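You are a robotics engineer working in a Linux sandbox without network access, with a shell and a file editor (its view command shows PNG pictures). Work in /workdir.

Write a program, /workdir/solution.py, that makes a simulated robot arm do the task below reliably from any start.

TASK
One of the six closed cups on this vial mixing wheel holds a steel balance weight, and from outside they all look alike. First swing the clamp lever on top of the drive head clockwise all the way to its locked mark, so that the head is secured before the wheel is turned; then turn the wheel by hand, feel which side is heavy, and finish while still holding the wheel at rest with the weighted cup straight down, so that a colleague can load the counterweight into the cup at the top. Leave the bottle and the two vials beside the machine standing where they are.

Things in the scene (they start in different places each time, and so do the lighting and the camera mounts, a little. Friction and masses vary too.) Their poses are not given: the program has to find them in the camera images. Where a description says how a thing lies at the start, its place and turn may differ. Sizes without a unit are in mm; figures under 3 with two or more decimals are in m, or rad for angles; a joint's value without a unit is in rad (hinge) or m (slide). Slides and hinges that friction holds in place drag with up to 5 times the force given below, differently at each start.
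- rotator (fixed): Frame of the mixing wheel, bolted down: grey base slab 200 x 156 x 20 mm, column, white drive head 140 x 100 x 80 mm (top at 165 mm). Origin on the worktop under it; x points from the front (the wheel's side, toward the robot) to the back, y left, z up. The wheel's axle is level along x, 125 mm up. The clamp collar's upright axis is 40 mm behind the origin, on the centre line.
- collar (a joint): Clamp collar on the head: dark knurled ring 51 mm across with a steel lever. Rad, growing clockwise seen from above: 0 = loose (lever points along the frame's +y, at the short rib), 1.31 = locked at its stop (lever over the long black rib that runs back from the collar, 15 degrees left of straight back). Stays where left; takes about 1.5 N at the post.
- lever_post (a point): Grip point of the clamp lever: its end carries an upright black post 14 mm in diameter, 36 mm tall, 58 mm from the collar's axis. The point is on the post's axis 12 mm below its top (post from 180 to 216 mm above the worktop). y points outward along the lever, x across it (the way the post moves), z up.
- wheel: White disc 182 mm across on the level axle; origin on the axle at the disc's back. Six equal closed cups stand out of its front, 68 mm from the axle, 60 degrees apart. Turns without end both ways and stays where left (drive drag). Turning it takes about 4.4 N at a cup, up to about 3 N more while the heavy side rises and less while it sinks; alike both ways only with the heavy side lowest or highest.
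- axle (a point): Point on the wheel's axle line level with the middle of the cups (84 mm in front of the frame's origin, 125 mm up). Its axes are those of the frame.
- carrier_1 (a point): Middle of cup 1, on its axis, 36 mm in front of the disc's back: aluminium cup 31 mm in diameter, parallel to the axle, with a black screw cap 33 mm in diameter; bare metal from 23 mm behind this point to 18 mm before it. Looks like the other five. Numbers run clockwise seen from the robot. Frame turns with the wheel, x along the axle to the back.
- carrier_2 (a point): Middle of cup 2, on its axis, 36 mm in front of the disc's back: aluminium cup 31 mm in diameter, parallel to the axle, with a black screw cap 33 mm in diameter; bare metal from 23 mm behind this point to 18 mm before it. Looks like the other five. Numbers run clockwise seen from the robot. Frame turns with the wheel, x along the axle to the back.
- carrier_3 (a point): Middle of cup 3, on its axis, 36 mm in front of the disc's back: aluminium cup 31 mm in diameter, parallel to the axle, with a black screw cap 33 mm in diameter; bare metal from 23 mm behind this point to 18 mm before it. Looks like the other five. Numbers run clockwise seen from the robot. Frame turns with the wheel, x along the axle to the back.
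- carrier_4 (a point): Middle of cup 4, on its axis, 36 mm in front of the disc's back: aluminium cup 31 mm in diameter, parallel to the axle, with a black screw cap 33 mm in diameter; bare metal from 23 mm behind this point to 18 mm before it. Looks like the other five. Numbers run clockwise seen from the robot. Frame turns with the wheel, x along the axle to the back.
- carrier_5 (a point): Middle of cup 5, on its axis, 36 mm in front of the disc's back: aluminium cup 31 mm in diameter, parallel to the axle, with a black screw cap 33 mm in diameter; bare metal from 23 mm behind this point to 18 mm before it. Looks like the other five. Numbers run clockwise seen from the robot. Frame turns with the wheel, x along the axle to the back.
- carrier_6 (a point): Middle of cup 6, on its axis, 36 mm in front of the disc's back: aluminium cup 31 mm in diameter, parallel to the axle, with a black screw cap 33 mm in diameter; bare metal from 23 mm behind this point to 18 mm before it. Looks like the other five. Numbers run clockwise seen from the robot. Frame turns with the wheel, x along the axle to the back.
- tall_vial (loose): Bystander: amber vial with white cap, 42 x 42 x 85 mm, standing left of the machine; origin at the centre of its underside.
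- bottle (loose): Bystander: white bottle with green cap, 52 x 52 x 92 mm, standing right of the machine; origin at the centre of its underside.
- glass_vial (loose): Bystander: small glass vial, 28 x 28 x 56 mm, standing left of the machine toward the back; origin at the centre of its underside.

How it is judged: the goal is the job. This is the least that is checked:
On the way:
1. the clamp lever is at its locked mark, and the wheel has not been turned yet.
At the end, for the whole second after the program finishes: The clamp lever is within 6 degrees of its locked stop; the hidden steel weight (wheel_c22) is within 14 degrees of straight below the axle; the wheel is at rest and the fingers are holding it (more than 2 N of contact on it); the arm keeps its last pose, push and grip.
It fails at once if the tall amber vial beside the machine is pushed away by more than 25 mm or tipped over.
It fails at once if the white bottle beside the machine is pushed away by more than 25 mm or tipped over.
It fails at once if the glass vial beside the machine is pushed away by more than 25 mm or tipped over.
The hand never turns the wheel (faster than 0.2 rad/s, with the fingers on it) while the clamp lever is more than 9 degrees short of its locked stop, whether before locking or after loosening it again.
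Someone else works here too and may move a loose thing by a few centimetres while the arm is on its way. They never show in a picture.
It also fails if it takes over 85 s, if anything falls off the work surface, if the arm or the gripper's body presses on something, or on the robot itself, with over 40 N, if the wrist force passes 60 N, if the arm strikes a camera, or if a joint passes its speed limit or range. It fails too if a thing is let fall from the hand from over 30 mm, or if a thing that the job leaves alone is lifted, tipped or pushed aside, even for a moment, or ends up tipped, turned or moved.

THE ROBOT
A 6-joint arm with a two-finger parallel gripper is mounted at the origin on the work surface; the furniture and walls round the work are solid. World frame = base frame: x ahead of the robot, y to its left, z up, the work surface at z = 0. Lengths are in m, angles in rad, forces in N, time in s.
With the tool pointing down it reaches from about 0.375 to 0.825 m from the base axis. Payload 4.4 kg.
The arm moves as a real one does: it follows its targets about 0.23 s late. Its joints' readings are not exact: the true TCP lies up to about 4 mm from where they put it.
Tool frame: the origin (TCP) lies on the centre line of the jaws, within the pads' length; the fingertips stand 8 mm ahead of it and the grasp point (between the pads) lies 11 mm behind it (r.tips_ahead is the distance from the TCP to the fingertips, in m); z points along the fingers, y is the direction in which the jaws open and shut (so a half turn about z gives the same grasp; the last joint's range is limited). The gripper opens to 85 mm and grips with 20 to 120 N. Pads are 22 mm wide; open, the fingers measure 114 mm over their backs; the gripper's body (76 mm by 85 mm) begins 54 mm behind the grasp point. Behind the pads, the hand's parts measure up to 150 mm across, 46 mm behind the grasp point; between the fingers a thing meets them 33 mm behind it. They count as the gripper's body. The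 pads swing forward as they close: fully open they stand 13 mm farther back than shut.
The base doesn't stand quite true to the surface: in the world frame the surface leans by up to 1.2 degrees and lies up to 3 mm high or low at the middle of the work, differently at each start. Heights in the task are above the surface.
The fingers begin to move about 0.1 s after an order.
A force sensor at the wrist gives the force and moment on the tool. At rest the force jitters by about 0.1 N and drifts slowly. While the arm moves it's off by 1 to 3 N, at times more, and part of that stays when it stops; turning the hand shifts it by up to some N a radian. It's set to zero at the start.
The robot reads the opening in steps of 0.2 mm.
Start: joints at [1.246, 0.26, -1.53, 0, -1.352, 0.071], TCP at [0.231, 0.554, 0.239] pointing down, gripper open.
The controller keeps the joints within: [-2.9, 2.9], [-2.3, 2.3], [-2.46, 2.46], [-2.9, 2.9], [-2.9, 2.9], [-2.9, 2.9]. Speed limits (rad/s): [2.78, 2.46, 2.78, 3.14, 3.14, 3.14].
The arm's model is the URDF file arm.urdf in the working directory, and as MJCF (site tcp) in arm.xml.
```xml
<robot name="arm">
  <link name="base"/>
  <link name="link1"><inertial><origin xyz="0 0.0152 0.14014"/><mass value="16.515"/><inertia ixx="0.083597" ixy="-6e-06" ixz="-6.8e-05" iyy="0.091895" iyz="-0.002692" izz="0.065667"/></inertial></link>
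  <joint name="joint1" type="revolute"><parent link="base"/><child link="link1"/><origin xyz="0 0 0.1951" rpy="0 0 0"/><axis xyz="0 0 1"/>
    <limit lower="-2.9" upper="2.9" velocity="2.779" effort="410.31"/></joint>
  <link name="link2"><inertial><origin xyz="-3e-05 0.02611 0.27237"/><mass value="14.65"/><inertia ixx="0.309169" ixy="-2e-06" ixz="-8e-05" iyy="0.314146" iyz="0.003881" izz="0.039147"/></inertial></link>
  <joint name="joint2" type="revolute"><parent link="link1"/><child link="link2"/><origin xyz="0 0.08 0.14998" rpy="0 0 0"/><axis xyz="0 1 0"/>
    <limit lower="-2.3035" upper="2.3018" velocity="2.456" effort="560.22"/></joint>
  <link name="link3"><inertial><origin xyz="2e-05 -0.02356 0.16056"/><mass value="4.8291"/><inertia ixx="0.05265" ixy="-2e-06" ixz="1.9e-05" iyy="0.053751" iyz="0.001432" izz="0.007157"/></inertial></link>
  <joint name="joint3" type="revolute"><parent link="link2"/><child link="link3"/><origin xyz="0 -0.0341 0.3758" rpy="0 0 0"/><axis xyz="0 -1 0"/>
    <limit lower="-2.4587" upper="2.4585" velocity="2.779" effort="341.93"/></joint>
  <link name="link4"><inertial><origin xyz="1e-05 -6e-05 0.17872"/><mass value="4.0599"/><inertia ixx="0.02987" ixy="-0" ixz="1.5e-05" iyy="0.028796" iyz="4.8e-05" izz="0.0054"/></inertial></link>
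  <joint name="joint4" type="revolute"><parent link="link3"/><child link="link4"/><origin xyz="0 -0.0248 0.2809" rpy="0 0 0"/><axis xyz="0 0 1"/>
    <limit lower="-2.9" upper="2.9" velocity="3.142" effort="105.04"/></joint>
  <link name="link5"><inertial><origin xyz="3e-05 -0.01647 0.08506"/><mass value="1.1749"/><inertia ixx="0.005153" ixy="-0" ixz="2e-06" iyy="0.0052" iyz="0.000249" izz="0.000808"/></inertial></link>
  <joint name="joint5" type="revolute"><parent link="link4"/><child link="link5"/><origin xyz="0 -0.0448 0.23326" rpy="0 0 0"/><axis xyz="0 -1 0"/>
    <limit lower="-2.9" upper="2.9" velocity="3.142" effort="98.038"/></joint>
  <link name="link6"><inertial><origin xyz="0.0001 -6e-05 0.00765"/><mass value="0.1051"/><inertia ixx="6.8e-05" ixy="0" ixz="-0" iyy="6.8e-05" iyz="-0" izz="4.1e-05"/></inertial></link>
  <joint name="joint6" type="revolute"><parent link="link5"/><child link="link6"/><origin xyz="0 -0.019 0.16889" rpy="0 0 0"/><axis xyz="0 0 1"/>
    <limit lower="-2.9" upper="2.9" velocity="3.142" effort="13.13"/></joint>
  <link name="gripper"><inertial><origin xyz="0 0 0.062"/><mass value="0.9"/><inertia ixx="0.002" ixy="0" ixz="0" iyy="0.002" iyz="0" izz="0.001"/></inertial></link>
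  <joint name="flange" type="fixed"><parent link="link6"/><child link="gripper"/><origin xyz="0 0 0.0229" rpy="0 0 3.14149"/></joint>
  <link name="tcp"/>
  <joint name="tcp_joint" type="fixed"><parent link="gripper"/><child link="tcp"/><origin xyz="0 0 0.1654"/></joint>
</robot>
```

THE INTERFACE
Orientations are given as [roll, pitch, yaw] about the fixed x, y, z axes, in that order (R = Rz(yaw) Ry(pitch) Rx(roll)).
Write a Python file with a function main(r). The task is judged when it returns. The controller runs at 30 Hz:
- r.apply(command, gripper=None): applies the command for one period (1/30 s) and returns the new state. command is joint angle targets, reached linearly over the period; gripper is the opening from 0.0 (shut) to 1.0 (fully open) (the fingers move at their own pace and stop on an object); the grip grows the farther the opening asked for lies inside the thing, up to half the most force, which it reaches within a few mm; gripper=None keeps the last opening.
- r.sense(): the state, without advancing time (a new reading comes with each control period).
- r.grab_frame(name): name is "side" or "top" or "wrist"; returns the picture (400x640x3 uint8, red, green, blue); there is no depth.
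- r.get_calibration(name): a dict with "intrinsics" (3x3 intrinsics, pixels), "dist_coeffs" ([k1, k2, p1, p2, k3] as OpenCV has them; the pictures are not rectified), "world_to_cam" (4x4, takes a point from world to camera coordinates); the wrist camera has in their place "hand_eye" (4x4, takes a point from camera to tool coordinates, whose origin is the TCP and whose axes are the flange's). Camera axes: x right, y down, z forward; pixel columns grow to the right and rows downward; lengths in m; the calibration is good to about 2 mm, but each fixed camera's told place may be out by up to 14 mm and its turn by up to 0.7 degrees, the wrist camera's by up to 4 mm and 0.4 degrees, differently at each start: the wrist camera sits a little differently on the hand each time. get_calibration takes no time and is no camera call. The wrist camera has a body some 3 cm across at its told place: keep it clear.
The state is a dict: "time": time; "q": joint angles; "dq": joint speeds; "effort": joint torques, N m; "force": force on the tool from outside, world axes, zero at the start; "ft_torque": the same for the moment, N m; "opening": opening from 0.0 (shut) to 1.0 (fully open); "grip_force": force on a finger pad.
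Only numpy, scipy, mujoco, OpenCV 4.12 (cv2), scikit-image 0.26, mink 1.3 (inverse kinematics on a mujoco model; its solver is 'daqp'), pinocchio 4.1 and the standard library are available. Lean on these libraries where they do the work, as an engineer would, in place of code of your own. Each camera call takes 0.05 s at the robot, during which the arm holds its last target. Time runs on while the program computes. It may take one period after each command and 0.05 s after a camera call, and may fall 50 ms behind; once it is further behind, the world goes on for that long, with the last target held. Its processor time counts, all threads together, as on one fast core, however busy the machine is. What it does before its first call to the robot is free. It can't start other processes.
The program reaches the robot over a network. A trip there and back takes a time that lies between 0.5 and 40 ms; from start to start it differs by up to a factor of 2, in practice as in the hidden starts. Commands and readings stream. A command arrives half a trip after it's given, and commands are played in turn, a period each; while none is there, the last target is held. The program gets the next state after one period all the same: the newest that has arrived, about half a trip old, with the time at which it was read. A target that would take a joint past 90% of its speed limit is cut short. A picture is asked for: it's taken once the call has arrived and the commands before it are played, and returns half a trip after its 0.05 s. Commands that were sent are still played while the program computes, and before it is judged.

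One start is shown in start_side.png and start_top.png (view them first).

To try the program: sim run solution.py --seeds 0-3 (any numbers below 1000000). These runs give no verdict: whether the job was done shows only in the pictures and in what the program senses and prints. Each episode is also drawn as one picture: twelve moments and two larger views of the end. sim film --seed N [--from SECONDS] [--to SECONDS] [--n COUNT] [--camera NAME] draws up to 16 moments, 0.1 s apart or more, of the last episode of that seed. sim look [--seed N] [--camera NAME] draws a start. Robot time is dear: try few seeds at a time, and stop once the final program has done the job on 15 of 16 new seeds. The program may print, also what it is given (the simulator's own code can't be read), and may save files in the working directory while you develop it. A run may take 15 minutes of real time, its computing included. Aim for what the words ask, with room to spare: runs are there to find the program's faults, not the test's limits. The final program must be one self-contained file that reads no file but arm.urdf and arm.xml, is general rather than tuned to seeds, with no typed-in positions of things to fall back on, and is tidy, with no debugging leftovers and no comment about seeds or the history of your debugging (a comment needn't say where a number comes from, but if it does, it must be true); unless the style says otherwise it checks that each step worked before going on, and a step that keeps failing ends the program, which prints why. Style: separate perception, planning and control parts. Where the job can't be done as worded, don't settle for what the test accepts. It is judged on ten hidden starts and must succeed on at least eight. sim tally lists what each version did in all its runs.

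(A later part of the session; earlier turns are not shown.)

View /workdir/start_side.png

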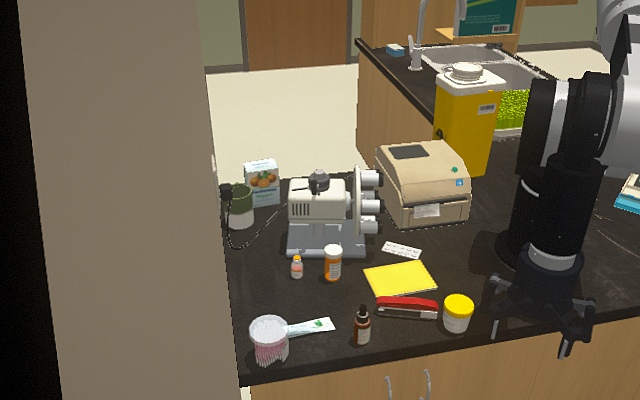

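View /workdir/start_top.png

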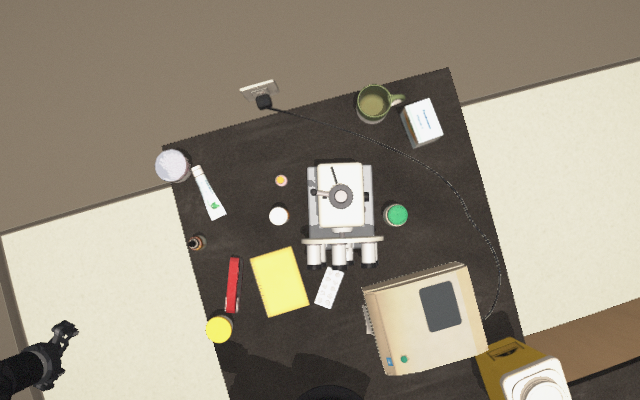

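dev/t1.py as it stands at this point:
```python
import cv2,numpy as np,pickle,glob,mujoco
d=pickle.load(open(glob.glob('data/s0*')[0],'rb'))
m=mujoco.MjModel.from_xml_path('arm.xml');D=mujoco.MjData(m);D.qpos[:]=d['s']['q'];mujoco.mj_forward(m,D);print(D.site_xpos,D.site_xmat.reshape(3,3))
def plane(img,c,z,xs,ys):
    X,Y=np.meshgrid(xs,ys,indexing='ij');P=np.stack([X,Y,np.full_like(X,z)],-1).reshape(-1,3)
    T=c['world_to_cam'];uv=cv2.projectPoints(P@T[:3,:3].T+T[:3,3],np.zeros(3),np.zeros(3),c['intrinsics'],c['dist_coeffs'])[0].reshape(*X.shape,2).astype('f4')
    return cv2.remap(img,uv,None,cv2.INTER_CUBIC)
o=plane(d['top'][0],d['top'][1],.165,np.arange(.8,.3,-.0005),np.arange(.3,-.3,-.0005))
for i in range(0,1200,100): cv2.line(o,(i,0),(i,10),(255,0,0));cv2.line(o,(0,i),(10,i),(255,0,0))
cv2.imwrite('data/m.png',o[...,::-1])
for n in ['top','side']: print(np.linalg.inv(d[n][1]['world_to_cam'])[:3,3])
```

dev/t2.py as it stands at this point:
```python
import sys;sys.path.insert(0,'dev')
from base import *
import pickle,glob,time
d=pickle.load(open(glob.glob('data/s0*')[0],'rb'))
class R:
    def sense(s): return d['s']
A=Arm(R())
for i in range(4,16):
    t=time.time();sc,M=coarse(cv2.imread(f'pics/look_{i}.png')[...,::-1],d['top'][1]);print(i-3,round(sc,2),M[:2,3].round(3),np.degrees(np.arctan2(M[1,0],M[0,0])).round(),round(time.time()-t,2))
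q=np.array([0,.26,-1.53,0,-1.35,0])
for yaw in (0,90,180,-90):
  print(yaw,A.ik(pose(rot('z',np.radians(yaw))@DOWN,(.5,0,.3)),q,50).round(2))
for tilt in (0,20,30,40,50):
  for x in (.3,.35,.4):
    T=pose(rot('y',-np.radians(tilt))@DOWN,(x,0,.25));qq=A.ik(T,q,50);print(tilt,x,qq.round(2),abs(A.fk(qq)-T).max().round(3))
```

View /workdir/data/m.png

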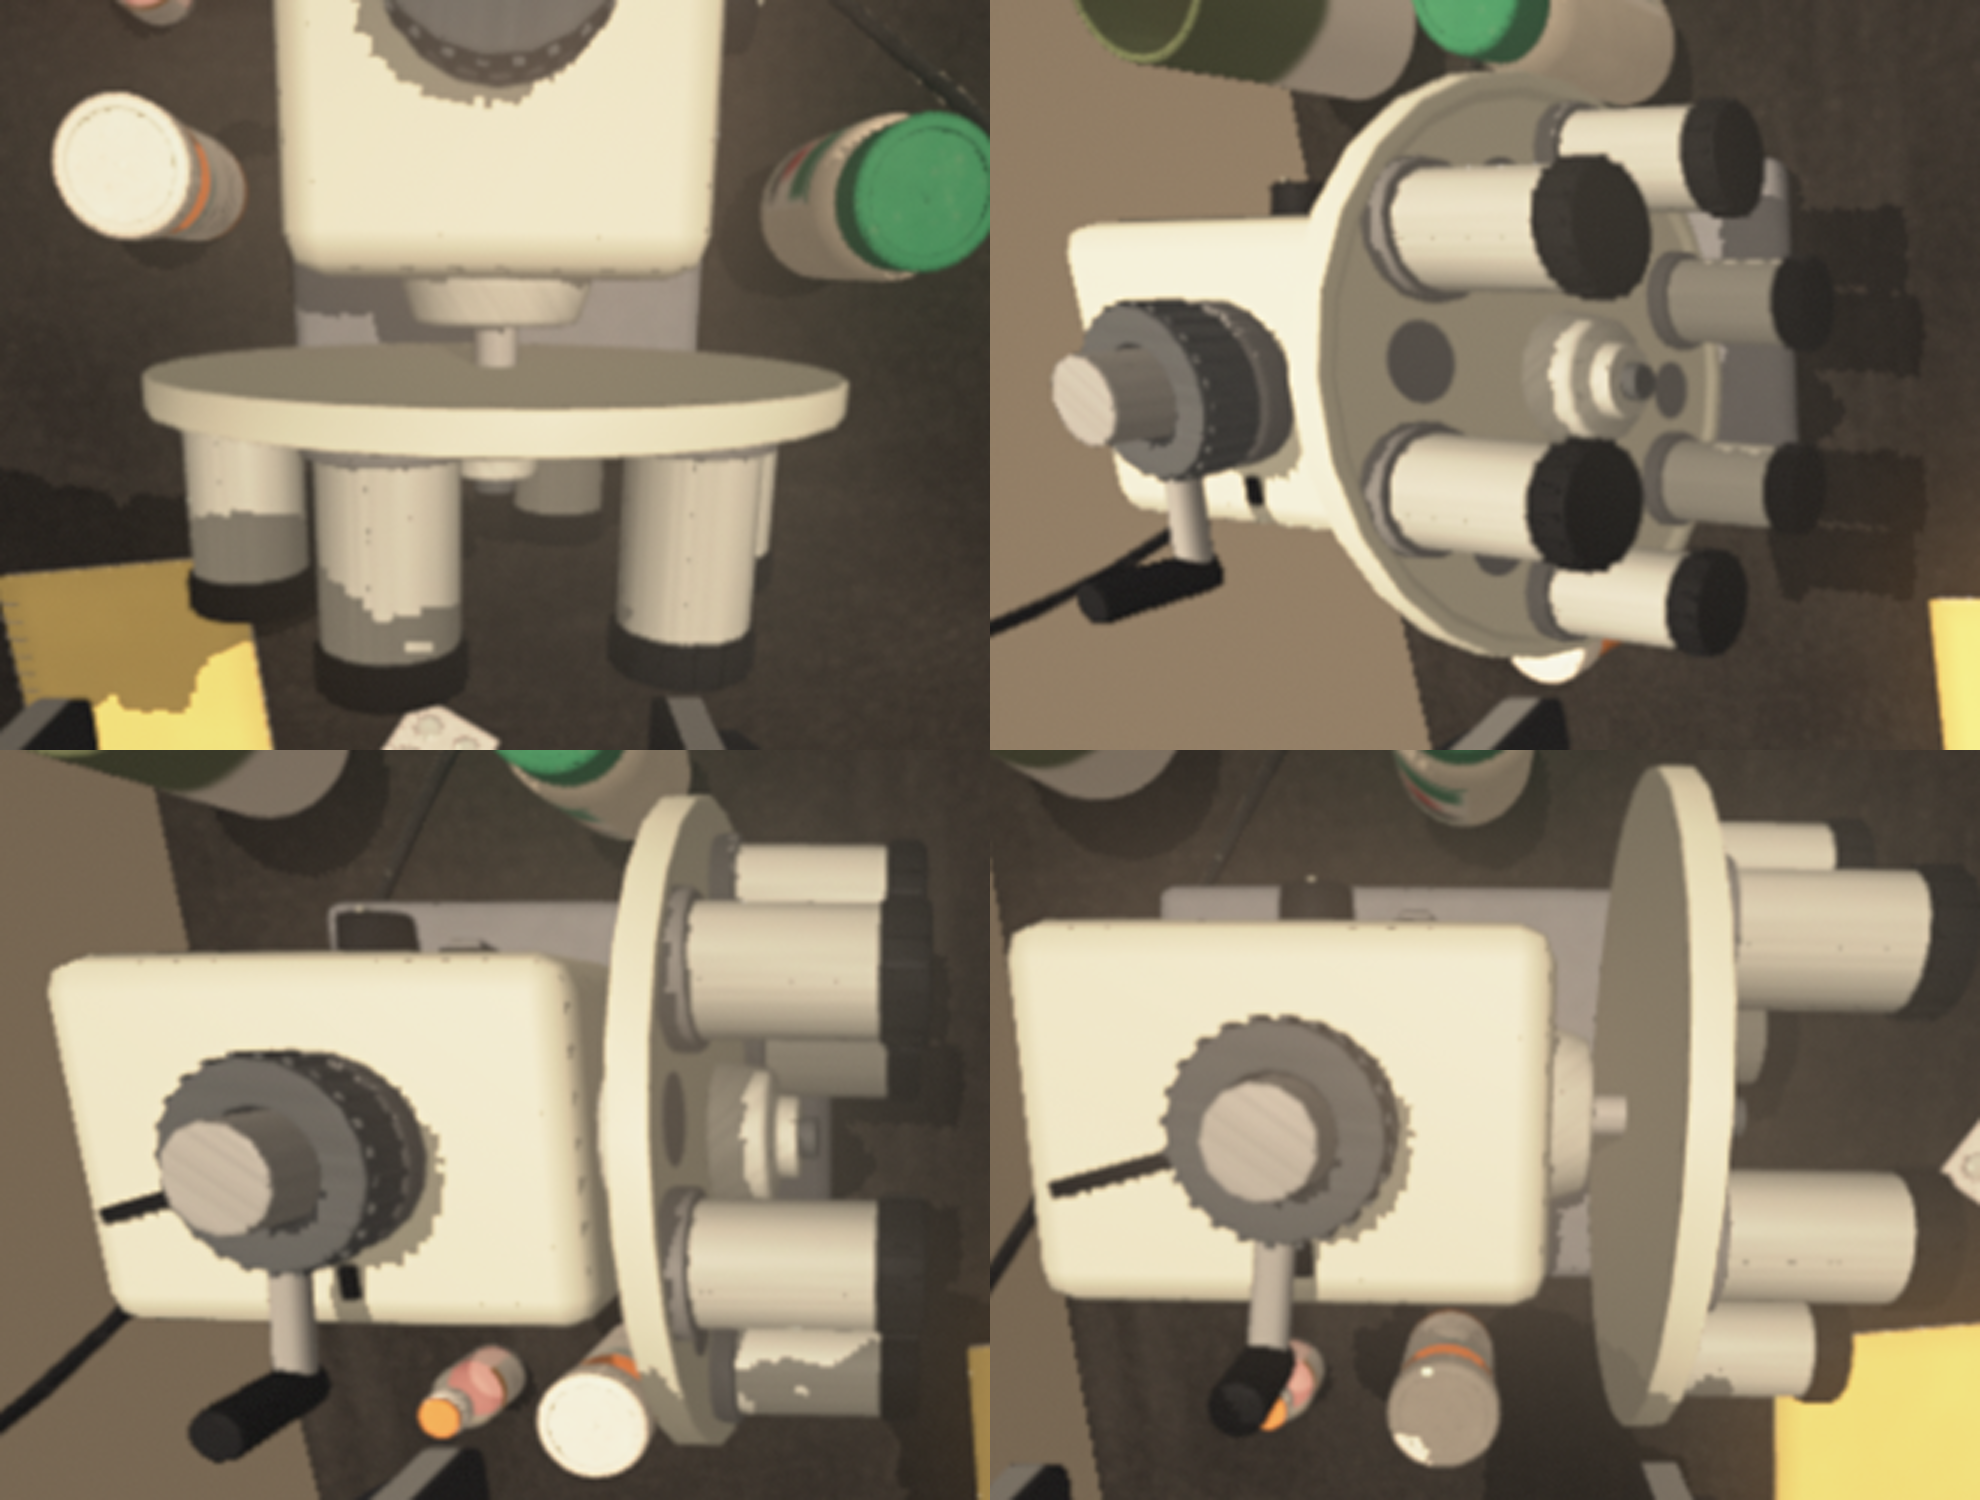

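```bash
cd /workdir; cat > dev/head.py <<'E'
"""Lock the mixing wheel's clamp, find the weighted cup by feel and hold it straight down.

Parts: geometry of the machine, perception (pictures -> machine pose, lever and wheel angle),
planning (hand poses, stroke sequence, heavy-side estimate), control (the arm) and the job.

Wheel angles are measured from straight up, growing toward the machine's left (+y).
"""
from dataclasses import dataclass, replace

import cv2
import mink
import mujoco
import numpy as np
from scipy.ndimage import map_coordinates
from scipy.optimize import least_squares
from scipy.spatial.transform import Rotation

DEG = np.pi / 180
X, Y, Z = np.eye(3)


class Failure(Exception):
    """A step did not work; the message says why."""


# --------------------------------------------------------------------------------------
# Geometry (machine frame, m and rad)
# --------------------------------------------------------------------------------------

HEAD_BACK, HEAD_FRONT, HEAD_SIDE, HEAD_TOP, HEAD_FILLET = 0.110, -0.030, 0.050, 0.165, 0.008
COLLAR, COLLAR_RADIUS = np.array([0.040, 0.0, 0.0]), 0.0255
LEVER_LENGTH, LEVER_STOP, BAR_HEIGHT, BAR_RADIUS = 0.058, 1.31, 0.183, 0.0045
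POST_RADIUS, POST_BOTTOM, POST_TOP = 0.007, 0.180, 0.216
RIB_START, RIB_END, RIB_HALF_WIDTH = 0.036, 0.060, 0.0017
AXLE = np.array([0.0, 0.0, 0.125])
DISC_RADIUS, DISC_BACK, DISC_FRONT = 0.091, -0.048, -0.056
CUP_ORBIT, CUP_RADIUS, CUP_BACK, CUP_MIDDLE, CAP_BACK = 0.068, 0.0155, -0.061, -0.084, -0.102
CAP_RADIUS = 0.0165
PITCH = 60 * DEG


def rot(axis, angle):
    return Rotation.from_rotvec(axis * angle).as_matrix()


def pose(rotation, position):
    matrix = np.eye(4)
    matrix[:3, :3], matrix[:3, 3] = rotation, position
    return matrix


def nudge(six):
    """The transform of a translation and a rotation vector."""
    return pose(Rotation.from_rotvec(six[3:]).as_matrix(), six[:3])


def apply(transform, points):
    return points @ transform[:3, :3].T + transform[:3, 3]


def unit(vectors):
    return vectors / np.linalg.norm(vectors, axis=-1, keepdims=True)


def wrap(angle, period=2 * np.pi):
    return (angle + period / 2) % period - period / 2


def turn_about(point, axis, angle):
    rotation = rot(axis, angle)
    return pose(rotation, point - rotation @ point)


def wheel_turn(angle):
    return turn_about(AXLE, -X, angle)


def lever_turn(angle):
    return turn_about(COLLAR, -Z, angle)


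E
cat > dev/perc.py <<'E'
# --------------------------------------------------------------------------------------
# Perception
# --------------------------------------------------------------------------------------

@dataclass
class Estimate:
    """What is known of the scene."""
    machine: np.ndarray          # machine frame -> world
    mount: np.ndarray            # correction to the wrist camera's told place (six numbers)
    wheel: float = 0.0           # angle of a cup
    lever: float = 0.0


class View:
    """A picture with its camera; `tool` is the hand's pose for a wrist picture."""

    def __init__(self, picture, calibration, tool=None):
        self.grey = cv2.cvtColor(picture, cv2.COLOR_RGB2GRAY).astype(np.float32)
        self.tone = cv2.GaussianBlur(np.sqrt(self.grey), (0, 0), 0.7)
        self.intrinsics = calibration["intrinsics"]
        self.k1 = calibration["dist_coeffs"][0]
        self.told = (np.linalg.inv(calibration["world_to_cam"]) if tool is None
                     else tool @ calibration["hand_eye"])

    def camera(self, estimate):
        """The camera's pose in the machine frame."""
        return np.linalg.inv(estimate.machine) @ self.told @ nudge(estimate.mount)

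    def project(self, points, estimate):
        seen = apply(np.linalg.inv(self.camera(estimate)), points)
        flat = seen[..., :2] / seen[..., 2:]
        flat = flat * (1 + self.k1 * (flat ** 2).sum(-1, keepdims=True))
        return flat * np.diag(self.intrinsics)[:2] + self.intrinsics[:2, 2]

    def darkening(self, pixels, normals):
        """How much darker the picture gets across each pixel along its normal."""
        def tone(at):
            return map_coordinates(self.tone, [at[..., 1], at[..., 0]], order=1, mode="nearest")
        return tone(pixels - normals) - tone(pixels + normals)


def head_template(yaw, cell, half):
    """Rough brightness of the head seen from above, centred on the collar."""
    span = np.arange(-half, half + 1) * cell
    grid = np.stack(np.meshgrid(span, span, [0.0], indexing="ij"), -1)[:, :, 0] @ rot(Z, yaw)
    x, y = grid[..., 0] + COLLAR[0], grid[..., 1]
    radius = np.linalg.norm(grid, axis=-1)
    rib = grid @ rot(-Z, LEVER_STOP)
    template = np.full(x.shape, 0.3, np.float32)
    template[(x > HEAD_FRONT) & (x < HEAD_BACK) & (abs(y) < HEAD_SIDE)] = 1.0
    template[(radius > COLLAR_RADIUS / 2) & (radius < COLLAR_RADIUS)] = 0.2
    template[(rib[..., 1] > COLLAR_RADIUS) & (rib[..., 1] < RIB_END) & (abs(rib[..., 0]) < cell)] = 0.2
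    return cv2.GaussianBlur(template, (0, 0), 0.8)


def match_head(view, around, reach, yaws):
    """Find the head within `reach` of the estimate `around` by template matching."""
    cell, half = 0.002, 45
    span = np.arange(-reach - half * cell, reach + half * cell, cell)
    plane = np.stack(np.meshgrid(span, span, [HEAD_TOP], indexing="ij"), -1)[:, :, 0] + COLLAR
    flat = cv2.remap(view.grey, view.project(plane, around).astype(np.float32), None, cv2.INTER_LINEAR)
    matches = []
    for yaw in yaws:
        scores = cv2.matchTemplate(flat, head_template(yaw, cell, half), cv2.TM_CCOEFF_NORMED)
        _, score, _, (column, row) = cv2.minMaxLoc(scores)
        matches.append((score, yaw, row + half, column + half))
    score, yaw, row, column = max(matches)
    print('match', round(score, 2), round(yaw / DEG), span[row].round(3), span[column].round(3))  # DEV
    if score < 0.45:
        raise Failure(f"the drive head is not in the picture (best match {score:.2f})")
    shift = pose(np.eye(3), [span[row], span[column], 0.0])
    return replace(around, machine=around.machine @ shift @ turn_about(COLLAR, Z, yaw))


# An edge sample is three rows: a point, the edge's direction there, and the way to its darker side.

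def line_edge(start, end, darker, count):
    points = np.linspace(start, end, count)
    return np.stack(np.broadcast_arrays(points, unit(end - start), darker), 1)


def rod_edges(start, end, radius, eye, count):
    """The two outlines of a bright rod as seen from `eye`."""
    along = unit(end - start)
    to_eye = (eye - start) - along * ((eye - start) @ along)
    lean = radius / np.linalg.norm(to_eye)
    across = np.cross(along, unit(to_eye)) * np.sqrt(1 - lean ** 2)
    normals = [unit(to_eye) * lean + side * across for side in (1, -1)]
    return [line_edge(start + radius * n, end + radius * n, n, count) for n in normals]


def rim_edge(centre, radius, facing, spread, darker, count):
    """The arc of a circle about the x direction that faces the direction `facing`."""
    angles = np.arctan2(facing[1], facing[2]) + np.linspace(-spread, spread, count)
    outward = np.outer(np.sin(angles), Y) + np.outer(np.cos(angles), Z)
    return np.stack(np.broadcast_arrays(centre + radius * outward, np.cross(X, outward), darker), 1)


def frame_edges(eye):
    """Outline of the head, the long rib and the disc's rim."""
    back, front, side = HEAD_BACK - HEAD_FILLET, HEAD_FRONT + HEAD_FILLET, HEAD_SIDE - HEAD_FILLET
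    corners = np.array([[x, y, HEAD_TOP - HEAD_FILLET] for x, y in
                        [(front, side), (back, side), (back, -side), (front, -side), (front, side)]])
    edges = []
    for start, end in zip(corners, corners[1:]):
        outward = np.cross(Z, unit(end - start))
        if (eye - start) @ outward < HEAD_FILLET:
            edges.append(max(rod_edges(start, end, HEAD_FILLET, eye, 20), key=lambda e: e[0, 2] @ outward))
    for sign in (1, -1):
        ends = COLLAR + [[sign * RIB_HALF_WIDTH, r, HEAD_TOP] for r in (RIB_START, RIB_END)]
        edges.append(line_edge(*apply(lever_turn(LEVER_STOP), ends), -sign * rot(-Z, LEVER_STOP) @ X, 6))
    for x, darker in ((DISC_BACK, X), (DISC_FRONT, -X)):
        edges.append(rim_edge(AXLE + x * X, DISC_RADIUS, eye - AXLE, 55 * DEG, darker, 24))
    return np.concatenate(edges)


def cup_edges(eye, wheel):
    """Sides and cap line of the two cups nearest the camera."""
    facing = np.arctan2(eye[1], eye[2] - AXLE[2])
    nearest = facing + wrap(wheel - facing - PITCH / 2, PITCH) + np.array([-PITCH / 2, PITCH / 2])
    edges = []
    for angle in nearest:
        centre = apply(wheel_turn(angle), AXLE + CUP_ORBIT * Z)
        edges += rod_edges(centre + (CUP_BACK - 0.012) * X, centre + (CAP_BACK + 0.003) * X, CUP_RADIUS, eye, 8)
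        radius = CAP_RADIUS if eye[0] < CAP_BACK else CUP_RADIUS
        edges.append(rim_edge(centre + CAP_BACK * X, radius, eye - centre, 55 * DEG, -X, 9))
    return np.concatenate(edges)


def lever_edges(eye, lever):
    """Sides of the black post."""
    foot = apply(lever_turn(lever), COLLAR + LEVER_LENGTH * Y)
    edges = np.concatenate(rod_edges(foot + (POST_BOTTOM + 0.008) * Z, foot + POST_TOP * Z, POST_RADIUS, eye, 8))
    edges[:, 2] *= -1
    return edges


def edges_in_picture(view, edges, estimate):
    """Pixels of edge samples and their unit normals, which point to the darker side."""
    points, along, darker = edges.transpose(1, 0, 2)
    pixels = view.project(points, estimate)
    normals = unit(view.project(points + 1e-4 * along, estimate) - pixels)[:, ::-1] * [1, -1]
    sides = ((view.project(points + 1e-4 * darker, estimate) - pixels) * normals).sum(1, keepdims=True)
    return pixels, normals * np.sign(sides)


def find_edges(view, edges, estimate, reach):
    """The picture's edge next to each sample: its pixel, its normal and whether there is one."""
    pixels, normals = edges_in_picture(view, edges, estimate)
    offsets = np.arange(-reach, reach + 0.1, 0.25)
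    probes = pixels[:, None] + offsets[:, None] * normals[:, None]
    strength = view.darkening(probes, normals[:, None])
    best = (strength * np.exp(-0.5 * (offsets / reach) ** 2)).argmax(1)
    rows = np.arange(len(edges))
    found = (strength[rows, best] > 0.4) & (best > 0) & (best < len(offsets) - 1)
    return probes[rows, best], normals, found


def scan_angle(views, estimate, edges_at, angles):
    """The angle of a moving part at which its edges are clearest, and how clear they are."""
    def clarity(angle):
        strengths = []
        for view in views:
            edges = edges_at(view.camera(estimate)[:3, 3], angle)
            strengths.append(view.darkening(*edges_in_picture(view, edges, estimate)))
        return np.clip(np.concatenate(strengths), -1.5, 1.5).mean()
    scores = [clarity(angle) for angle in angles]
    return angles[np.argmax(scores)], max(scores)


def fit_edges(views, estimate, reaches, with_cups):
    """Fit machine pose, camera mount and wheel angle to the edges in the wrist pictures.

    Returns the new estimate and the share of the edge samples that agree with it.
    """
    for reach in reaches:
        matches, total = [], 0
        for view in views:
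            eye = view.camera(estimate)[:3, 3]
            parts = [(frame_edges(eye), 0.0)] + ([(cup_edges(eye, estimate.wheel), 1.0)] if with_cups else [])
            for edges, turns in parts:
                pixels, normals, found = find_edges(view, edges, estimate, reach)
                matches.append((view, turns, edges[found, 0], pixels[found], normals[found]))
                total += len(edges)

        def changed(step, old=estimate):
            return replace(old, machine=old.machine @ nudge(step[:6]), mount=old.mount + step[6:12],
                           wheel=old.wheel + step[12])

        def misses(step):
            new = changed(step)
            return np.concatenate([
                ((view.project(apply(wheel_turn(turns * step[12]), points), new) - pixels) * normals).sum(1)
                for view, turns, points, pixels, normals in matches])

        def residuals(step):
            new, miss = changed(step), misses(step)
            scale = reach / 4
            robust = np.sign(miss) * scale * np.sqrt(np.log1p((miss / scale) ** 2))
            priors = [new.mount[:3] / 0.002, new.mount[3:] / (0.25 * DEG),
                      new.machine[:2, 2] / DEG, [new.machine[2, 3] / 0.004, step[12]]]
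            return np.concatenate([robust / 2, *priors])

        step = least_squares(residuals, np.zeros(13), x_scale=0.001, max_nfev=6).x
        estimate, agreeing = changed(step), (abs(misses(step)) < 1.5).sum() / total
    return estimate, agreeing


def read_lever(views, estimate):
    angle, _ = scan_angle(views, estimate, lever_edges, np.arange(-10, 86, 1.0) * DEG)
    angle, clarity = scan_angle(views, estimate, lever_edges, angle + np.arange(-1, 1.1, 0.25) * DEG)
    print('lever', round(angle / DEG, 1), round(clarity, 2))  # DEV
    if clarity < 0.3:
        raise Failure("the lever's post is not clear in the pictures")
    return angle


def read_wheel(views, estimate):
    angle, clarity = scan_angle(views, estimate, cup_edges, np.arange(-30, 30, 1.0) * DEG)
    print('wheel', round(angle / DEG, 1), round(clarity, 2))  # DEV
    if clarity < 0.5:
        raise Failure("the cups are not clear in the pictures")
    return angle


def locate_roughly(top_view):
    """The machine to within some 25 mm, searched for over the arm's whole reach in front."""
    middle_of_reach = Estimate(pose(np.eye(3), 0.6 * X - COLLAR), np.zeros(6))
    return match_head(top_view, middle_of_reach, 0.28, np.arange(-45, 46, 3) * DEG)


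def locate_finely(views, rough):
    """Refine the rough estimate from wrist pictures, the last of them taken over the head."""
    estimate = match_head(views[-1], rough, 0.04, np.arange(-8, 8.1, 1) * DEG)
    estimate, _ = fit_edges(views, estimate, (10, 6, 4), with_cups=False)
    estimate = replace(estimate, wheel=read_wheel(views, estimate))
    estimate, agreeing = fit_edges(views, estimate, (5, 3, 3), with_cups=True)
    print('fit', round(agreeing, 2), estimate.machine[:3, 3].round(4), (Rotation.from_matrix(estimate.machine[:3, :3]).as_euler('xyz') / DEG).round(2), (estimate.mount[:3] * 1000).round(1), (estimate.mount[3:] / DEG).round(2), round(estimate.wheel / DEG, 1))  # DEV
    if agreeing < 0.5:
        raise Failure(f"the machine's edges do not fit the pictures ({agreeing:.0%} agree)")
    return replace(estimate, lever=read_lever(views, estimate))


E
cat > dev/t3.py <<'E'
import pickle,glob,time
exec(open('dev/head.py').read()+open('dev/perc.py').read())
def draw(views,pics,e):
    out=[]
    for v,p in zip(views,pics):
        im=cv2.resize(p[...,::-1],None,fx=2,fy=2,interpolation=cv2.INTER_CUBIC); eye=v.camera(e)[:3,3]
        for ed in (frame_edges(eye),cup_edges(eye,e.wheel),lever_edges(eye,e.lever)):
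            for u in v.project(ed[:,0],e): cv2.circle(im,tuple(np.round((u*2+.5)*8).astype(int)),12,(0,0,255),-1,cv2.LINE_AA,3)
        out.append(im[:620,:900])
    return out
if __name__=='__main__':
  d=pickle.load(open(glob.glob('data/v1*')[0],'rb'))
  t=time.time();r=locate_roughly(View(*d['top']));print(time.time()-t)
  for idx in ([0,1,2,3,5,6,4],[1,4],[0,3,4],[1,2,4],[1,3,4]):
    V=[View(d['v'][i][0],d['wc'],d['v'][i][1]) for i in idx]
    t=time.time();e=locate_finely(V,r);print(idx,time.time()-t)
    if len(idx)==7:
        o=draw(V,[d['v'][i][0] for i in idx],e);cv2.imwrite('data/m.png',np.vstack([np.hstack([o[1],o[2]]),np.hstack([o[3],o[6]])]))
        for v in V:
            eye=v.camera(e)[:3,3]
            s=''
            for ed in (frame_edges(eye),cup_edges(eye,e.wheel)):
                px,n,f=find_edges(v,ed,e,3); m=((px-v.project(ed[:,0],e))*n).sum(1); m[~f]=np.nan
                k=len(ed); sz=[8,8,9]*2 if k==50 else [20]*((k-60)//20)+[6,6,24,24]
                s+=' '.join('%5.1f'%np.nanmedian(x) for x in np.split(m,np.cumsum(sz)[:-1]))+' | '
            print(eye.round(3),s)
E
python dev/t3.py 2>&1 | grep -v -i warn
```

View /workdir/data/m.png

```text
  s+=' '.join('%5.1f'%np.nanmedian(x) for x in np.split(m,np.cumsum(sz)[:-1]))+' | '
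match 0.79 12 0.04 0.036
0.07391786575317383
match 0.82 0 0.008 -0.018
wheel 18.0 0.67
fit 0.65 [0.6084 0.0076 0.0016] [-0.89  0.02 11.11] [ 1.6 -0.9 -0.5] [0.24 0.11 0.17] 18.7
lever 7.3 0.88
[0, 1, 2, 3, 5, 6, 4] 0.72991943359375
[ 0.016 -0.003  0.404]  -0.5   nan  -1.2  -1.7  -0.5  -1.3   0.5   0.3 |  -0.5   0.2   0.5   0.4   0.0   1.0 | 
[-0.024 -0.004  0.382]  -0.8   nan  -1.5   nan  -1.3  -1.7   0.6   0.7 |  -0.5   0.5   0.5   0.4  -0.5   0.8 | 
[-0.258 -0.04   0.383]  -1.4   0.0  -0.7   0.0   nan   0.5   0.4 |  -2.1  -0.2  -0.2  -0.1  -1.7  -0.5 | 
[-0.104 -0.038  0.402]  -1.3   2.3  -0.3  -0.7  -0.2   1.0   0.5 |  -2.8  -2.7   0.2  -2.5  -0.5   0.0 | 
[-0.124 -0.017  0.379]  -1.3   1.0  -0.8  -0.4  -0.3   0.9   0.3 |  -2.2  -1.7   0.2  -0.7  -0.6   0.0 | 
[-0.254 -0.02   0.379]  -1.5   0.3  -0.1  -1.7  -1.0   0.2   0.8 |   nan   0.0   0.3  -0.5  -1.1   0.0 | 
[-0.004 -0.026  0.403]  -1.2   2.5  -0.8   nan  -1.0  -0.4   0.8   0.3 |  -0.7  -0.8   0.5  -0.6   0.0   0.7 | 
match 0.82 0 0.008 -0.018
wheel 19.0 0.73
fit 0.53 [0.6125 0.0115 0.0033] [-0.35 -0.39 11.77] [-0.3  0.7  1.1] [-0.02 -0.02 -0.  ] 20.7
lever 6.3 0.5
[1, 4] 0.2459862232208252
match 0.82 0 0.008 -0.018
wheel 18.0 0.75
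fit 0.63 [0.6093 0.0094 0.0022] [-0.55 -0.29 11.15] [ 1.5 -1.   0.3] [0.16 0.16 0.11] 18.1
lever 6.8 1.06
[0, 3, 4] 0.34317803382873535
match 0.82 0 0.008 -0.018
wheel 18.0 0.81
fit 0.54 [0.6121 0.0123 0.0022] [-0.49 -0.25 11.1 ] [-0.5  1.   1. ] [ 0.06 -0.17  0.19] 18.9
lever 7.0 0.74
[1, 2, 4] 0.3396487236022949
match 0.82 0 0.008 -0.018
wheel 19.0 0.62
fit 0.55 [0.6137 0.0121 0.002 ] [-0.66 -0.8  11.17] [-0.8  0.9  0.8] [ 0.02 -0.1   0.17] 19.2
lever 7.3 0.8
[1, 3, 4] 0.3396415710449219
```

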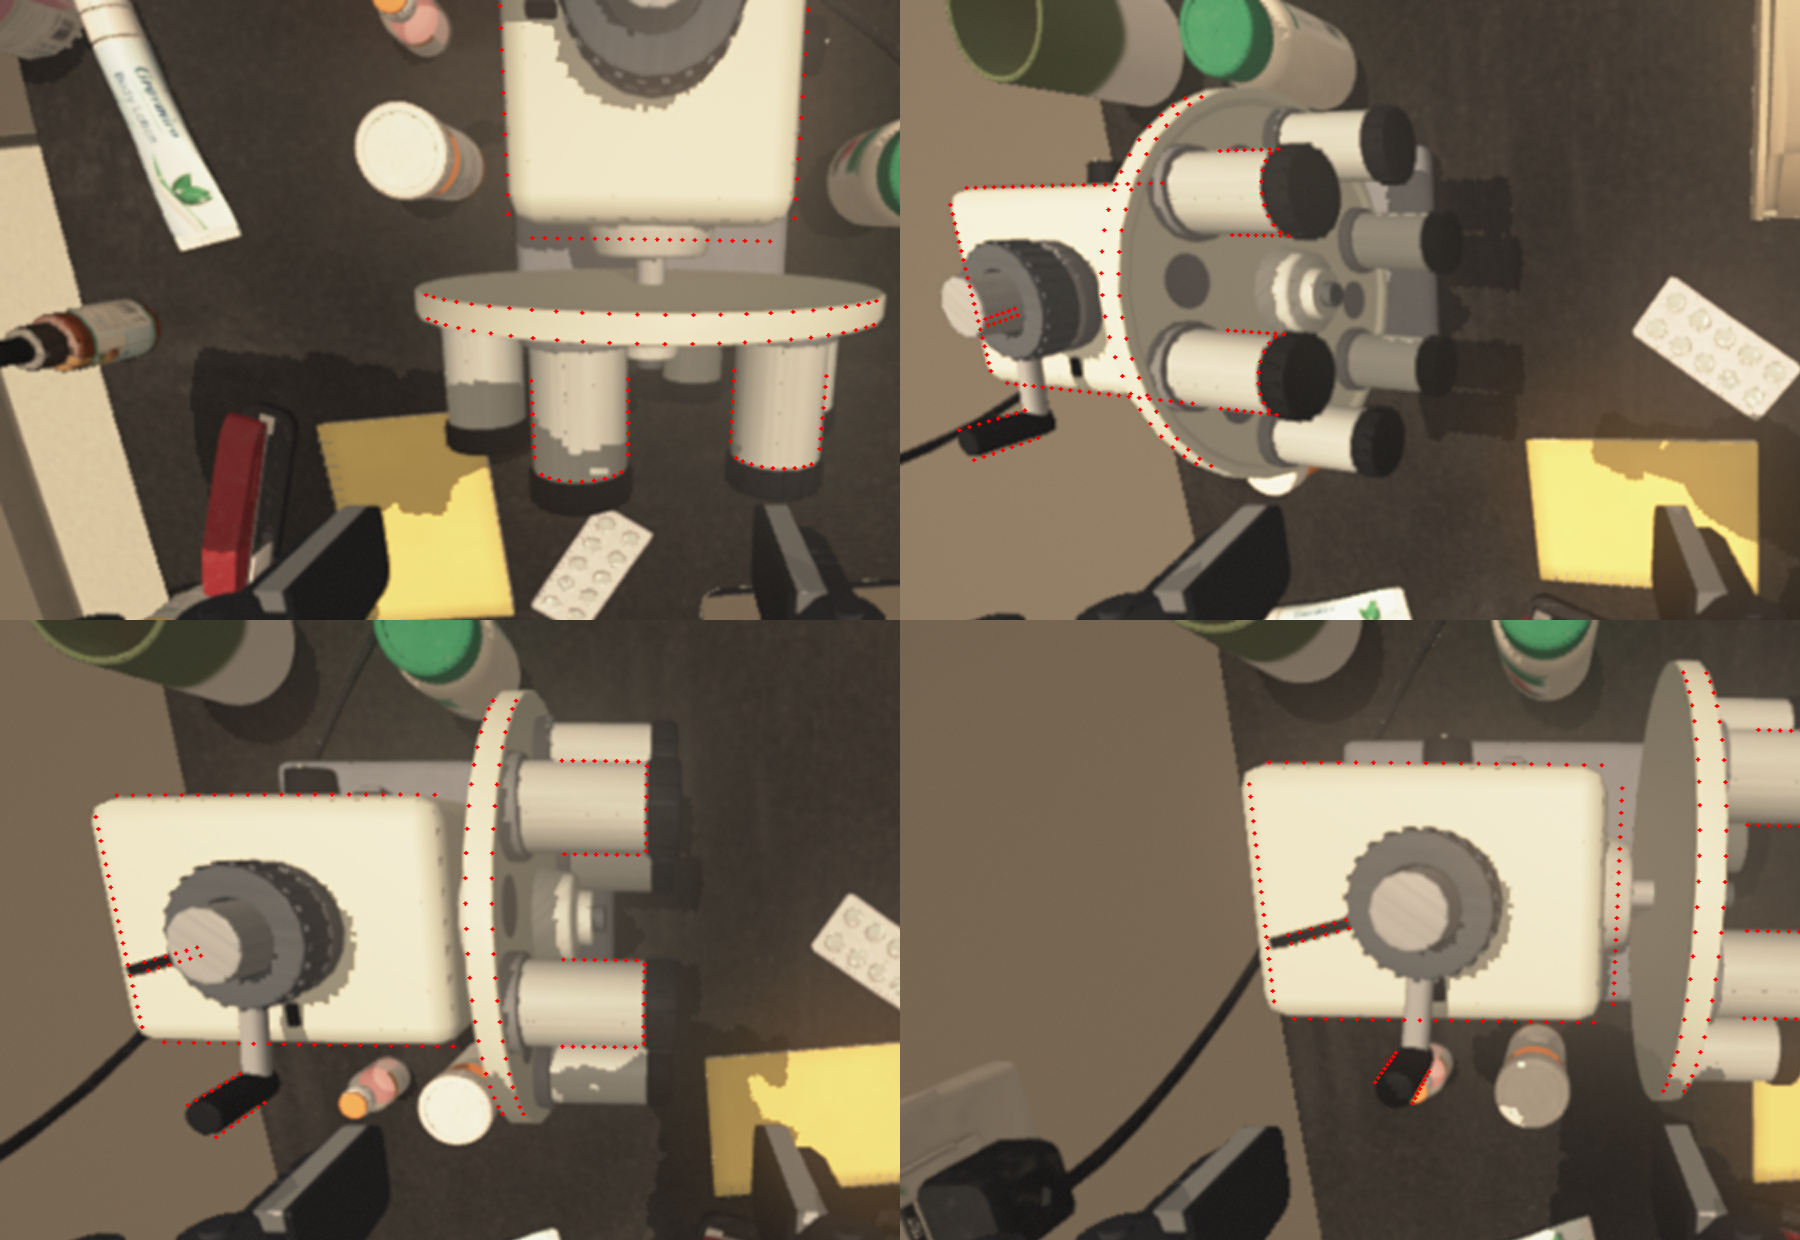

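```bash
cd /workdir; cat > dev/t4.py <<'E'
import pickle,glob,time,warnings
warnings.simplefilter('ignore')
exec(open('dev/head.py').read()+''.join(l for l in open('dev/perc.py') if '# DEV' not in l))
HEAD_BACK,HEAD_FRONT,DISC_FRONT=.115,-.025,-.057
d=pickle.load(open(glob.glob('data/v1*')[0],'rb'))
r=locate_roughly(View(*d['top']))
V=[View(d['v'][i][0],d['wc'],d['v'][i][1]) for i in [0,1,2,3,5,6,4]]
e=locate_finely(V,r)
def cost(e):
    c=[]
    for v in V:
        eye=v.camera(e)[:3,3]
        for ed in (frame_edges(eye),cup_edges(eye,e.wheel)):
            px,n,f=find_edges(v,ed,e,4); m=((px-v.project(ed[:,0],e))*n).sum(1); m[~f]=4
            c.append(np.minimum(abs(m),2))
    return np.concatenate(c).mean()
for it in range(4):
  for k in ['HEAD_BACK','HEAD_FRONT','HEAD_SIDE','HEAD_FILLET','DISC_BACK','DISC_FRONT','RIB_HALF_WIDTH','CUP_RADIUS','CAP_BACK'][:9 if it else 7]:
    b=globals()[k];res=[]
    for dv in np.arange(-3,3.1,.5)*.001*(.3 if 'RIB' in k or 'CUP' in k else 1):
        globals()[k]=b+dv;res.append((cost(e),b+dv))
    globals()[k]=min(res)[1]; print(k,round(min(res)[1]*1000,1),end='; ')
    if k in('CUP_RADIUS','CAP_BACK','DISC_BACK'): globals()[k]=b
  e,a=fit_edges(V,e,(4,3),True);print('\n',cost(e),a,e.machine[:3,3],e.mount)
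E
python dev/t4.py
```

```text
Traceback (most recent call last):
  File "/workdir/dev/t4.py", line 8, in <module>
    e=locate_finely(V,r)
  File "<string>", line 312, in locate_finely
  File "<string>", line 150, in match_head
Failure: the drive head is not in the picture (best match 0.39)
```

```bash
cd /workdir; cat > dev/t5.py <<'E'
import pickle,glob,time,warnings
exec(open('dev/head.py').read()+open('dev/perc.py').read())
d=pickle.load(open(glob.glob('data/v1*')[0],'rb'))
for HEAD_BACK,HEAD_FRONT in ((.11,-.03),(.115,-.025)):
  locate_roughly(View(*d['top']))
  for i in range(4,16):
    locate_roughly(View(cv2.imread(f'pics/look_{i}.png')[...,::-1],d['top'][1]))
  print()
E
python dev/t5.py | paste - - - - - - - - - - - - - -
```

```text
match 0.79 12 0.04 0.036	match 0.79 12 0.04 0.036	match 0.75 18 -0.236 0.11	match 0.77 0 -0.004 -0.048	match 0.8 18 -0.268 0.12	match 0.79 -6 -0.01 -0.004	match 0.72 -6 -0.014 0.112	match 0.78 -9 -0.014 0.082	match 0.78 18 -0.252 0.118	match 0.72 3 -0.016 0.052	match 0.82 -9 -0.036 0.032	match 0.78 -15 -0.084 -0.03	match 0.75 15 -0.236 0.126	
match 0.78 18 -0.232 0.122	match 0.78 18 -0.232 0.122	match 0.75 18 -0.242 0.108	match 0.75 18 -0.238 0.106	match 0.8 18 -0.274 0.118	match 0.75 18 -0.25 0.112	match 0.68 15 -0.238 0.122	match 0.75 -9 -0.016 0.082	match 0.78 18 -0.258 0.116	match 0.71 15 -0.248 0.1	match 0.78 -9 -0.038 0.032	match 0.77 -15 -0.086 -0.028	match 0.74 15 -0.242 0.126
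```

```bash
cd /workdir; python - <<'E'
s=open('dev/perc.py').read()
s=s.replace("""        scores = cv2.matchTemplate(flat, head_template(yaw, cell, half), cv2.TM_CCOEFF_NORMED)
        _, score, _, (column, row) = cv2.minMaxLoc(scores)
""","""        outline = cv2.matchTemplate(flat, head_template(yaw, cell, half), cv2.TM_CCOEFF_NORMED)
        _, score, _, (column, row) = cv2.minMaxLoc(np.minimum(outline, collar))
""").replace("""    matches = []
    for yaw in yaws:""","""    margin = 28  # the template's middle shows the collar alone, which no plain bright thing matches
    collar = cv2.matchTemplate(flat[margin:-margin, margin:-margin], head_template(0.0, cell, half - margin),
                               cv2.TM_CCOEFF_NORMED)
    matches = []
    for yaw in yaws:""").replace("""    matches = []
    for yaw in yaws:""","""    collar = cv2.dilate(collar, np.ones((5, 5)))  # it stands above the head, so it shows a little aside
    matches = []
    for yaw in yaws:""")
open('dev/perc.py','w').write(s)
E
python dev/t5.py | paste - - - - - - - - - - - - - -; python dev/t4.py
```

```text
match 0.79 12 0.04 0.036	match 0.79 12 0.04 0.036	match 0.74 -12 0.022 -0.054	match 0.77 0 -0.004 -0.048	match 0.68 -12 -0.04 -0.046	match 0.79 -6 -0.01 -0.004	match 0.72 -6 -0.014 0.112	match 0.78 -9 -0.014 0.082	match 0.76 6 -0.004 0.026	match 0.72 3 -0.016 0.052	match 0.82 -9 -0.036 0.032	match 0.78 -15 -0.084 -0.03	match 0.68 -9 0.012 -0.004	
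match 0.77 12 0.036 0.036	match 0.77 12 0.036 0.036	match 0.7 -12 0.02 -0.054	match 0.72 0 -0.006 -0.048	match 0.65 -12 -0.042 -0.046	match 0.74 -6 -0.012 -0.004	match 0.68 -6 -0.014 0.112	match 0.75 -9 -0.016 0.082	match 0.72 6 -0.006 0.026	match 0.68 3 -0.018 0.052	match 0.78 -9 -0.038 0.032	match 0.77 -15 -0.086 -0.028	match 0.63 -12 0.012 -0.002	
Traceback (most recent call last):
  File "/workdir/dev/t4.py", line 8, in <module>
    e=locate_finely(V,r)
  File "<string>", line 318, in locate_finely
  File "<string>", line 304, in read_wheel
Failure: the cups are not clear in the pictures
```

```bash
cd /workdir; cat > dev/t6.py <<'E'
import sys;sys.path.insert(0,'dev')
exec(open('dev/t3.py').read().split("if __name__")[0])
HEAD_BACK,HEAD_FRONT,DISC_FRONT=.115,-.025,-.057
d=pickle.load(open(glob.glob('data/v1*')[0],'rb'))
r=locate_roughly(View(*d['top']))
idx=[0,1,2,3,5,6,4]
V=[View(d['v'][i][0],d['wc'],d['v'][i][1]) for i in idx]
e=match_head(V[-1], r, 0.04, np.arange(-8, 8.1, 1) * DEG);print(e.machine[:3,3])
o=draw(V,[d['v'][i][0] for i in idx],e)
for k in (10,6,4):
  e,a=fit_edges(V,e,(k,),False);print(a,e.machine[:3,3],e.mount)
p=draw(V,[d['v'][i][0] for i in idx],e)
cv2.imwrite('data/m.png',np.vstack([np.hstack([o[1],o[6]]),np.hstack([p[1],p[6]])]))
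E
python dev/t6.py
```

View /workdir/data/m.png

```text
match 0.77 12 0.036 0.036
match 0.62 8 0.014 -0.02
[0.6162646  0.00566701 0.        ]
0.15454545454545454 [ 6.11314201e-01  5.33665980e-03 -3.31032194e-04] [ 0.00147833 -0.00063634  0.00172137  0.00311574 -0.00170981 -0.00421607]
0.20454545454545456 [6.08537151e-01 7.04491551e-03 4.77565173e-04] [ 0.00166886 -0.0005878   0.00044162  0.00185574 -0.00076581 -0.00136196]
0.29772727272727273 [6.07141358e-01 8.78665438e-03 4.75074962e-04] [ 0.00213152 -0.00043648 -0.00058765  0.00187514  0.0002946   0.00105689]
```

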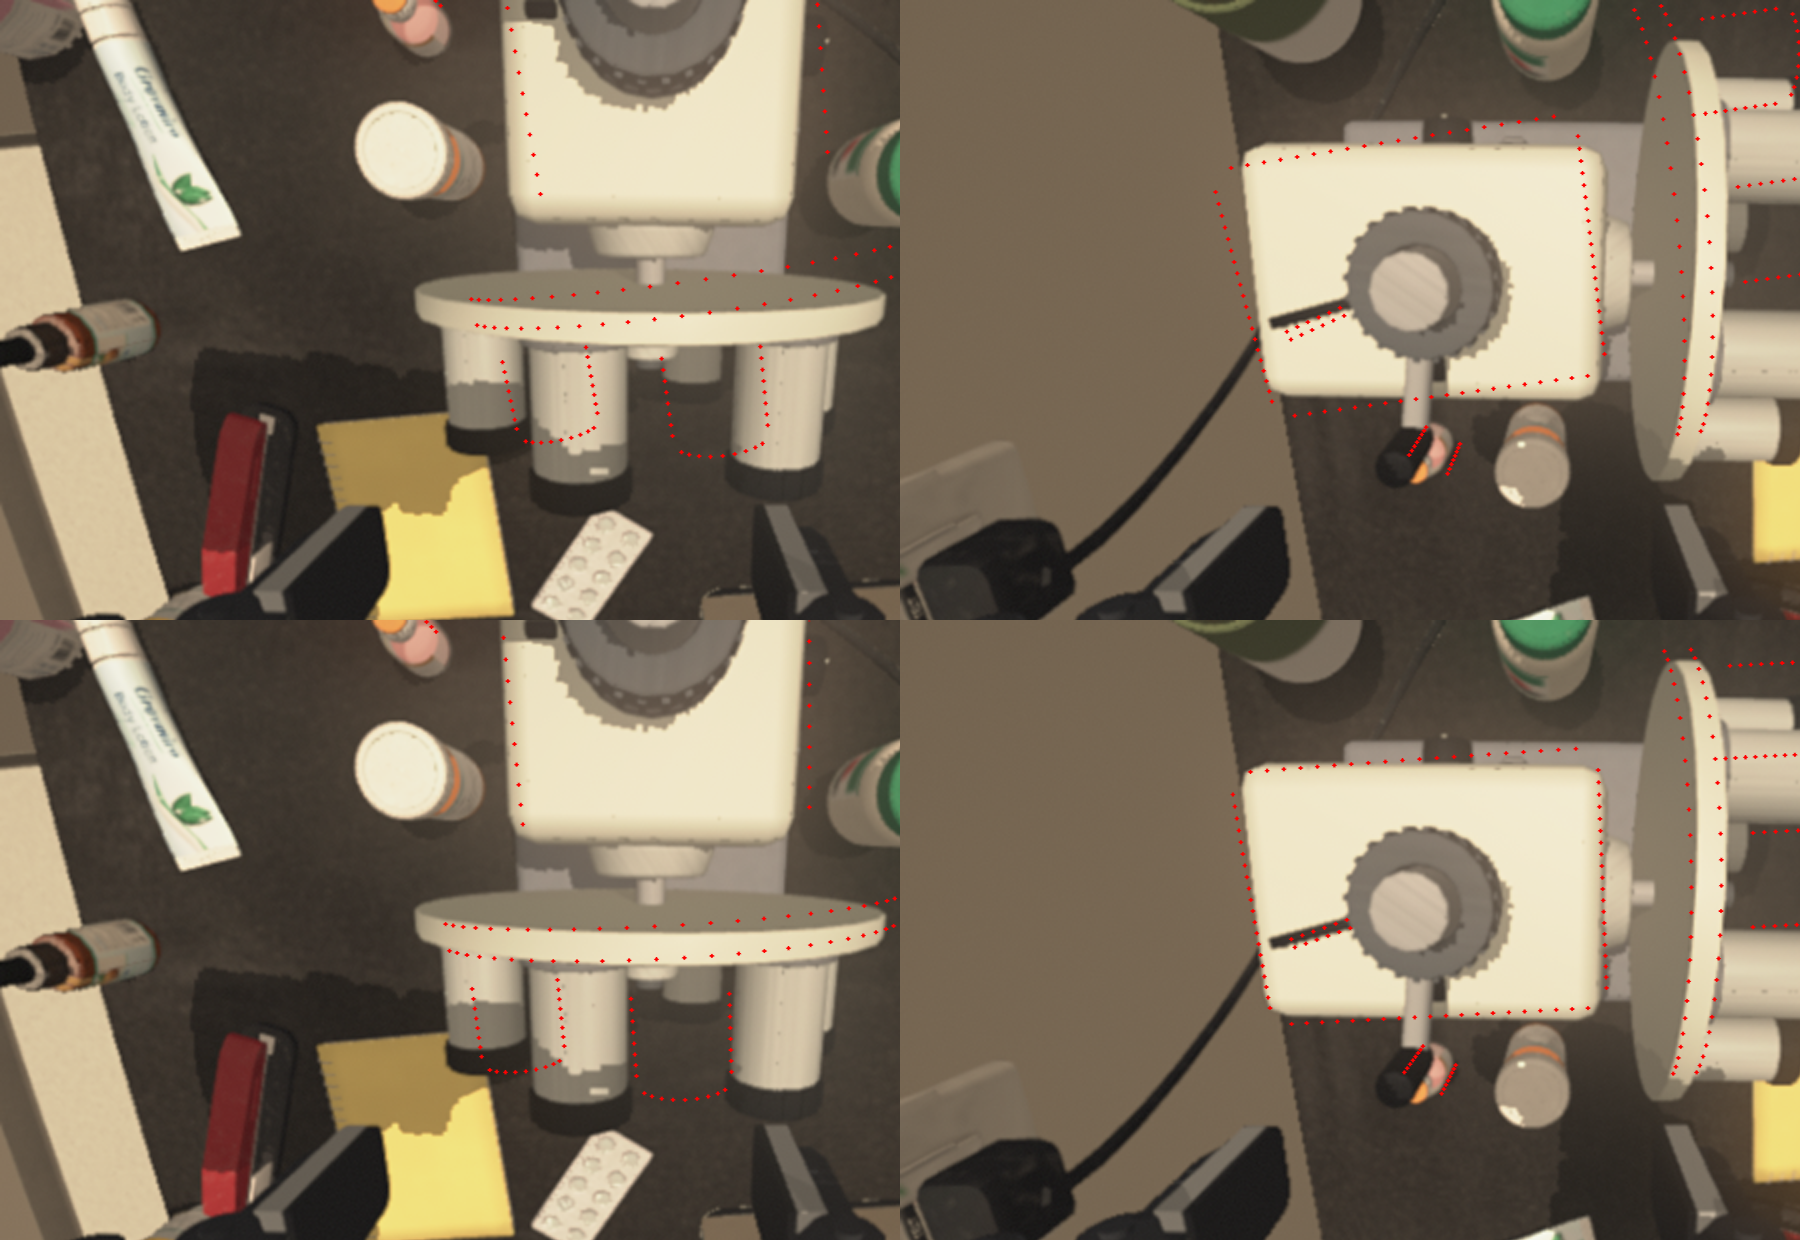

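```bash
cd /workdir; sed -i 's/np.minimum(outline, collar)/(outline + collar) \/ 2/' dev/perc.py; python dev/t5.py | paste - - - - - - - - - - - - - -; python dev/t4.py
```

```text
match 0.79 12 0.04 0.036	match 0.79 12 0.04 0.036	match 0.79 -12 0.022 -0.054	match 0.85 0 -0.004 -0.048	match 0.78 -12 -0.04 -0.046	match 0.84 -6 -0.01 -0.004	match 0.78 -6 -0.014 0.112	match 0.83 -9 -0.014 0.082	match 0.81 6 -0.004 0.026	match 0.78 3 -0.016 0.052	match 0.86 -9 -0.036 0.032	match 0.82 -15 -0.084 -0.03	match 0.77 -9 0.012 -0.004	
match 0.78 12 0.036 0.036	match 0.78 12 0.036 0.036	match 0.77 -12 0.02 -0.054	match 0.83 0 -0.006 -0.048	match 0.76 -12 -0.042 -0.046	match 0.82 -6 -0.012 -0.004	match 0.76 -6 -0.014 0.112	match 0.82 -9 -0.016 0.082	match 0.79 6 -0.006 0.026	match 0.76 3 -0.018 0.052	match 0.84 -9 -0.038 0.032	match 0.82 -15 -0.086 -0.028	match 0.75 -12 0.012 -0.002	
HEAD_BACK 115.0; HEAD_FRONT -23.0; HEAD_SIDE 49.5; HEAD_FILLET 8.0; DISC_BACK -48.0; DISC_FRONT -57.0; RIB_HALF_WIDTH 2.3; 
 0.8052845528455285 0.7528455284552845 [ 6.04869226e-01  8.64775581e-03 -5.00248135e-05] [ 0.00178652 -0.00129175  0.00025134  0.00271463  0.00191315  0.0036556 ]
HEAD_BACK 115.0; HEAD_FRONT -23.0; HEAD_SIDE 49.5; HEAD_FILLET 8.5; DISC_BACK -48.0; DISC_FRONT -57.0; RIB_HALF_WIDTH 2.4; CUP_RADIUS 15.2; CAP_BACK -102.5; 
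 0.7971544715447153 0.7544715447154472 [6.05085113e-01 8.82976930e-03 1.50640965e-05] [ 0.00178969 -0.0012701   0.00033064  0.00287865  0.00186808  0.00358295]
HEAD_BACK 115.0; HEAD_FRONT -23.0; HEAD_SIDE 49.5; HEAD_FILLET 8.5; DISC_BACK -48.0; DISC_FRONT -57.0; RIB_HALF_WIDTH 2.4; CUP_RADIUS 15.2; CAP_BACK -102.5; 
 0.7965447154471542 0.7536585365853659 [ 6.05096409e-01  8.81374353e-03 -1.29121509e-06] [ 0.0018013  -0.00128592  0.00034214  0.00285361  0.00184231  0.00361789]
HEAD_BACK 115.0; HEAD_FRONT -23.0; HEAD_SIDE 49.5; HEAD_FILLET 8.5; DISC_BACK -48.0; DISC_FRONT -57.0; RIB_HALF_WIDTH 2.4; CUP_RADIUS 15.2; CAP_BACK -102.5; 
 0.7949186991869917 0.7536585365853659 [6.05102895e-01 8.78990321e-03 4.50109330e-07] [ 0.0018012  -0.00128002  0.00034287  0.00288336  0.00182792  0.00362085]
```

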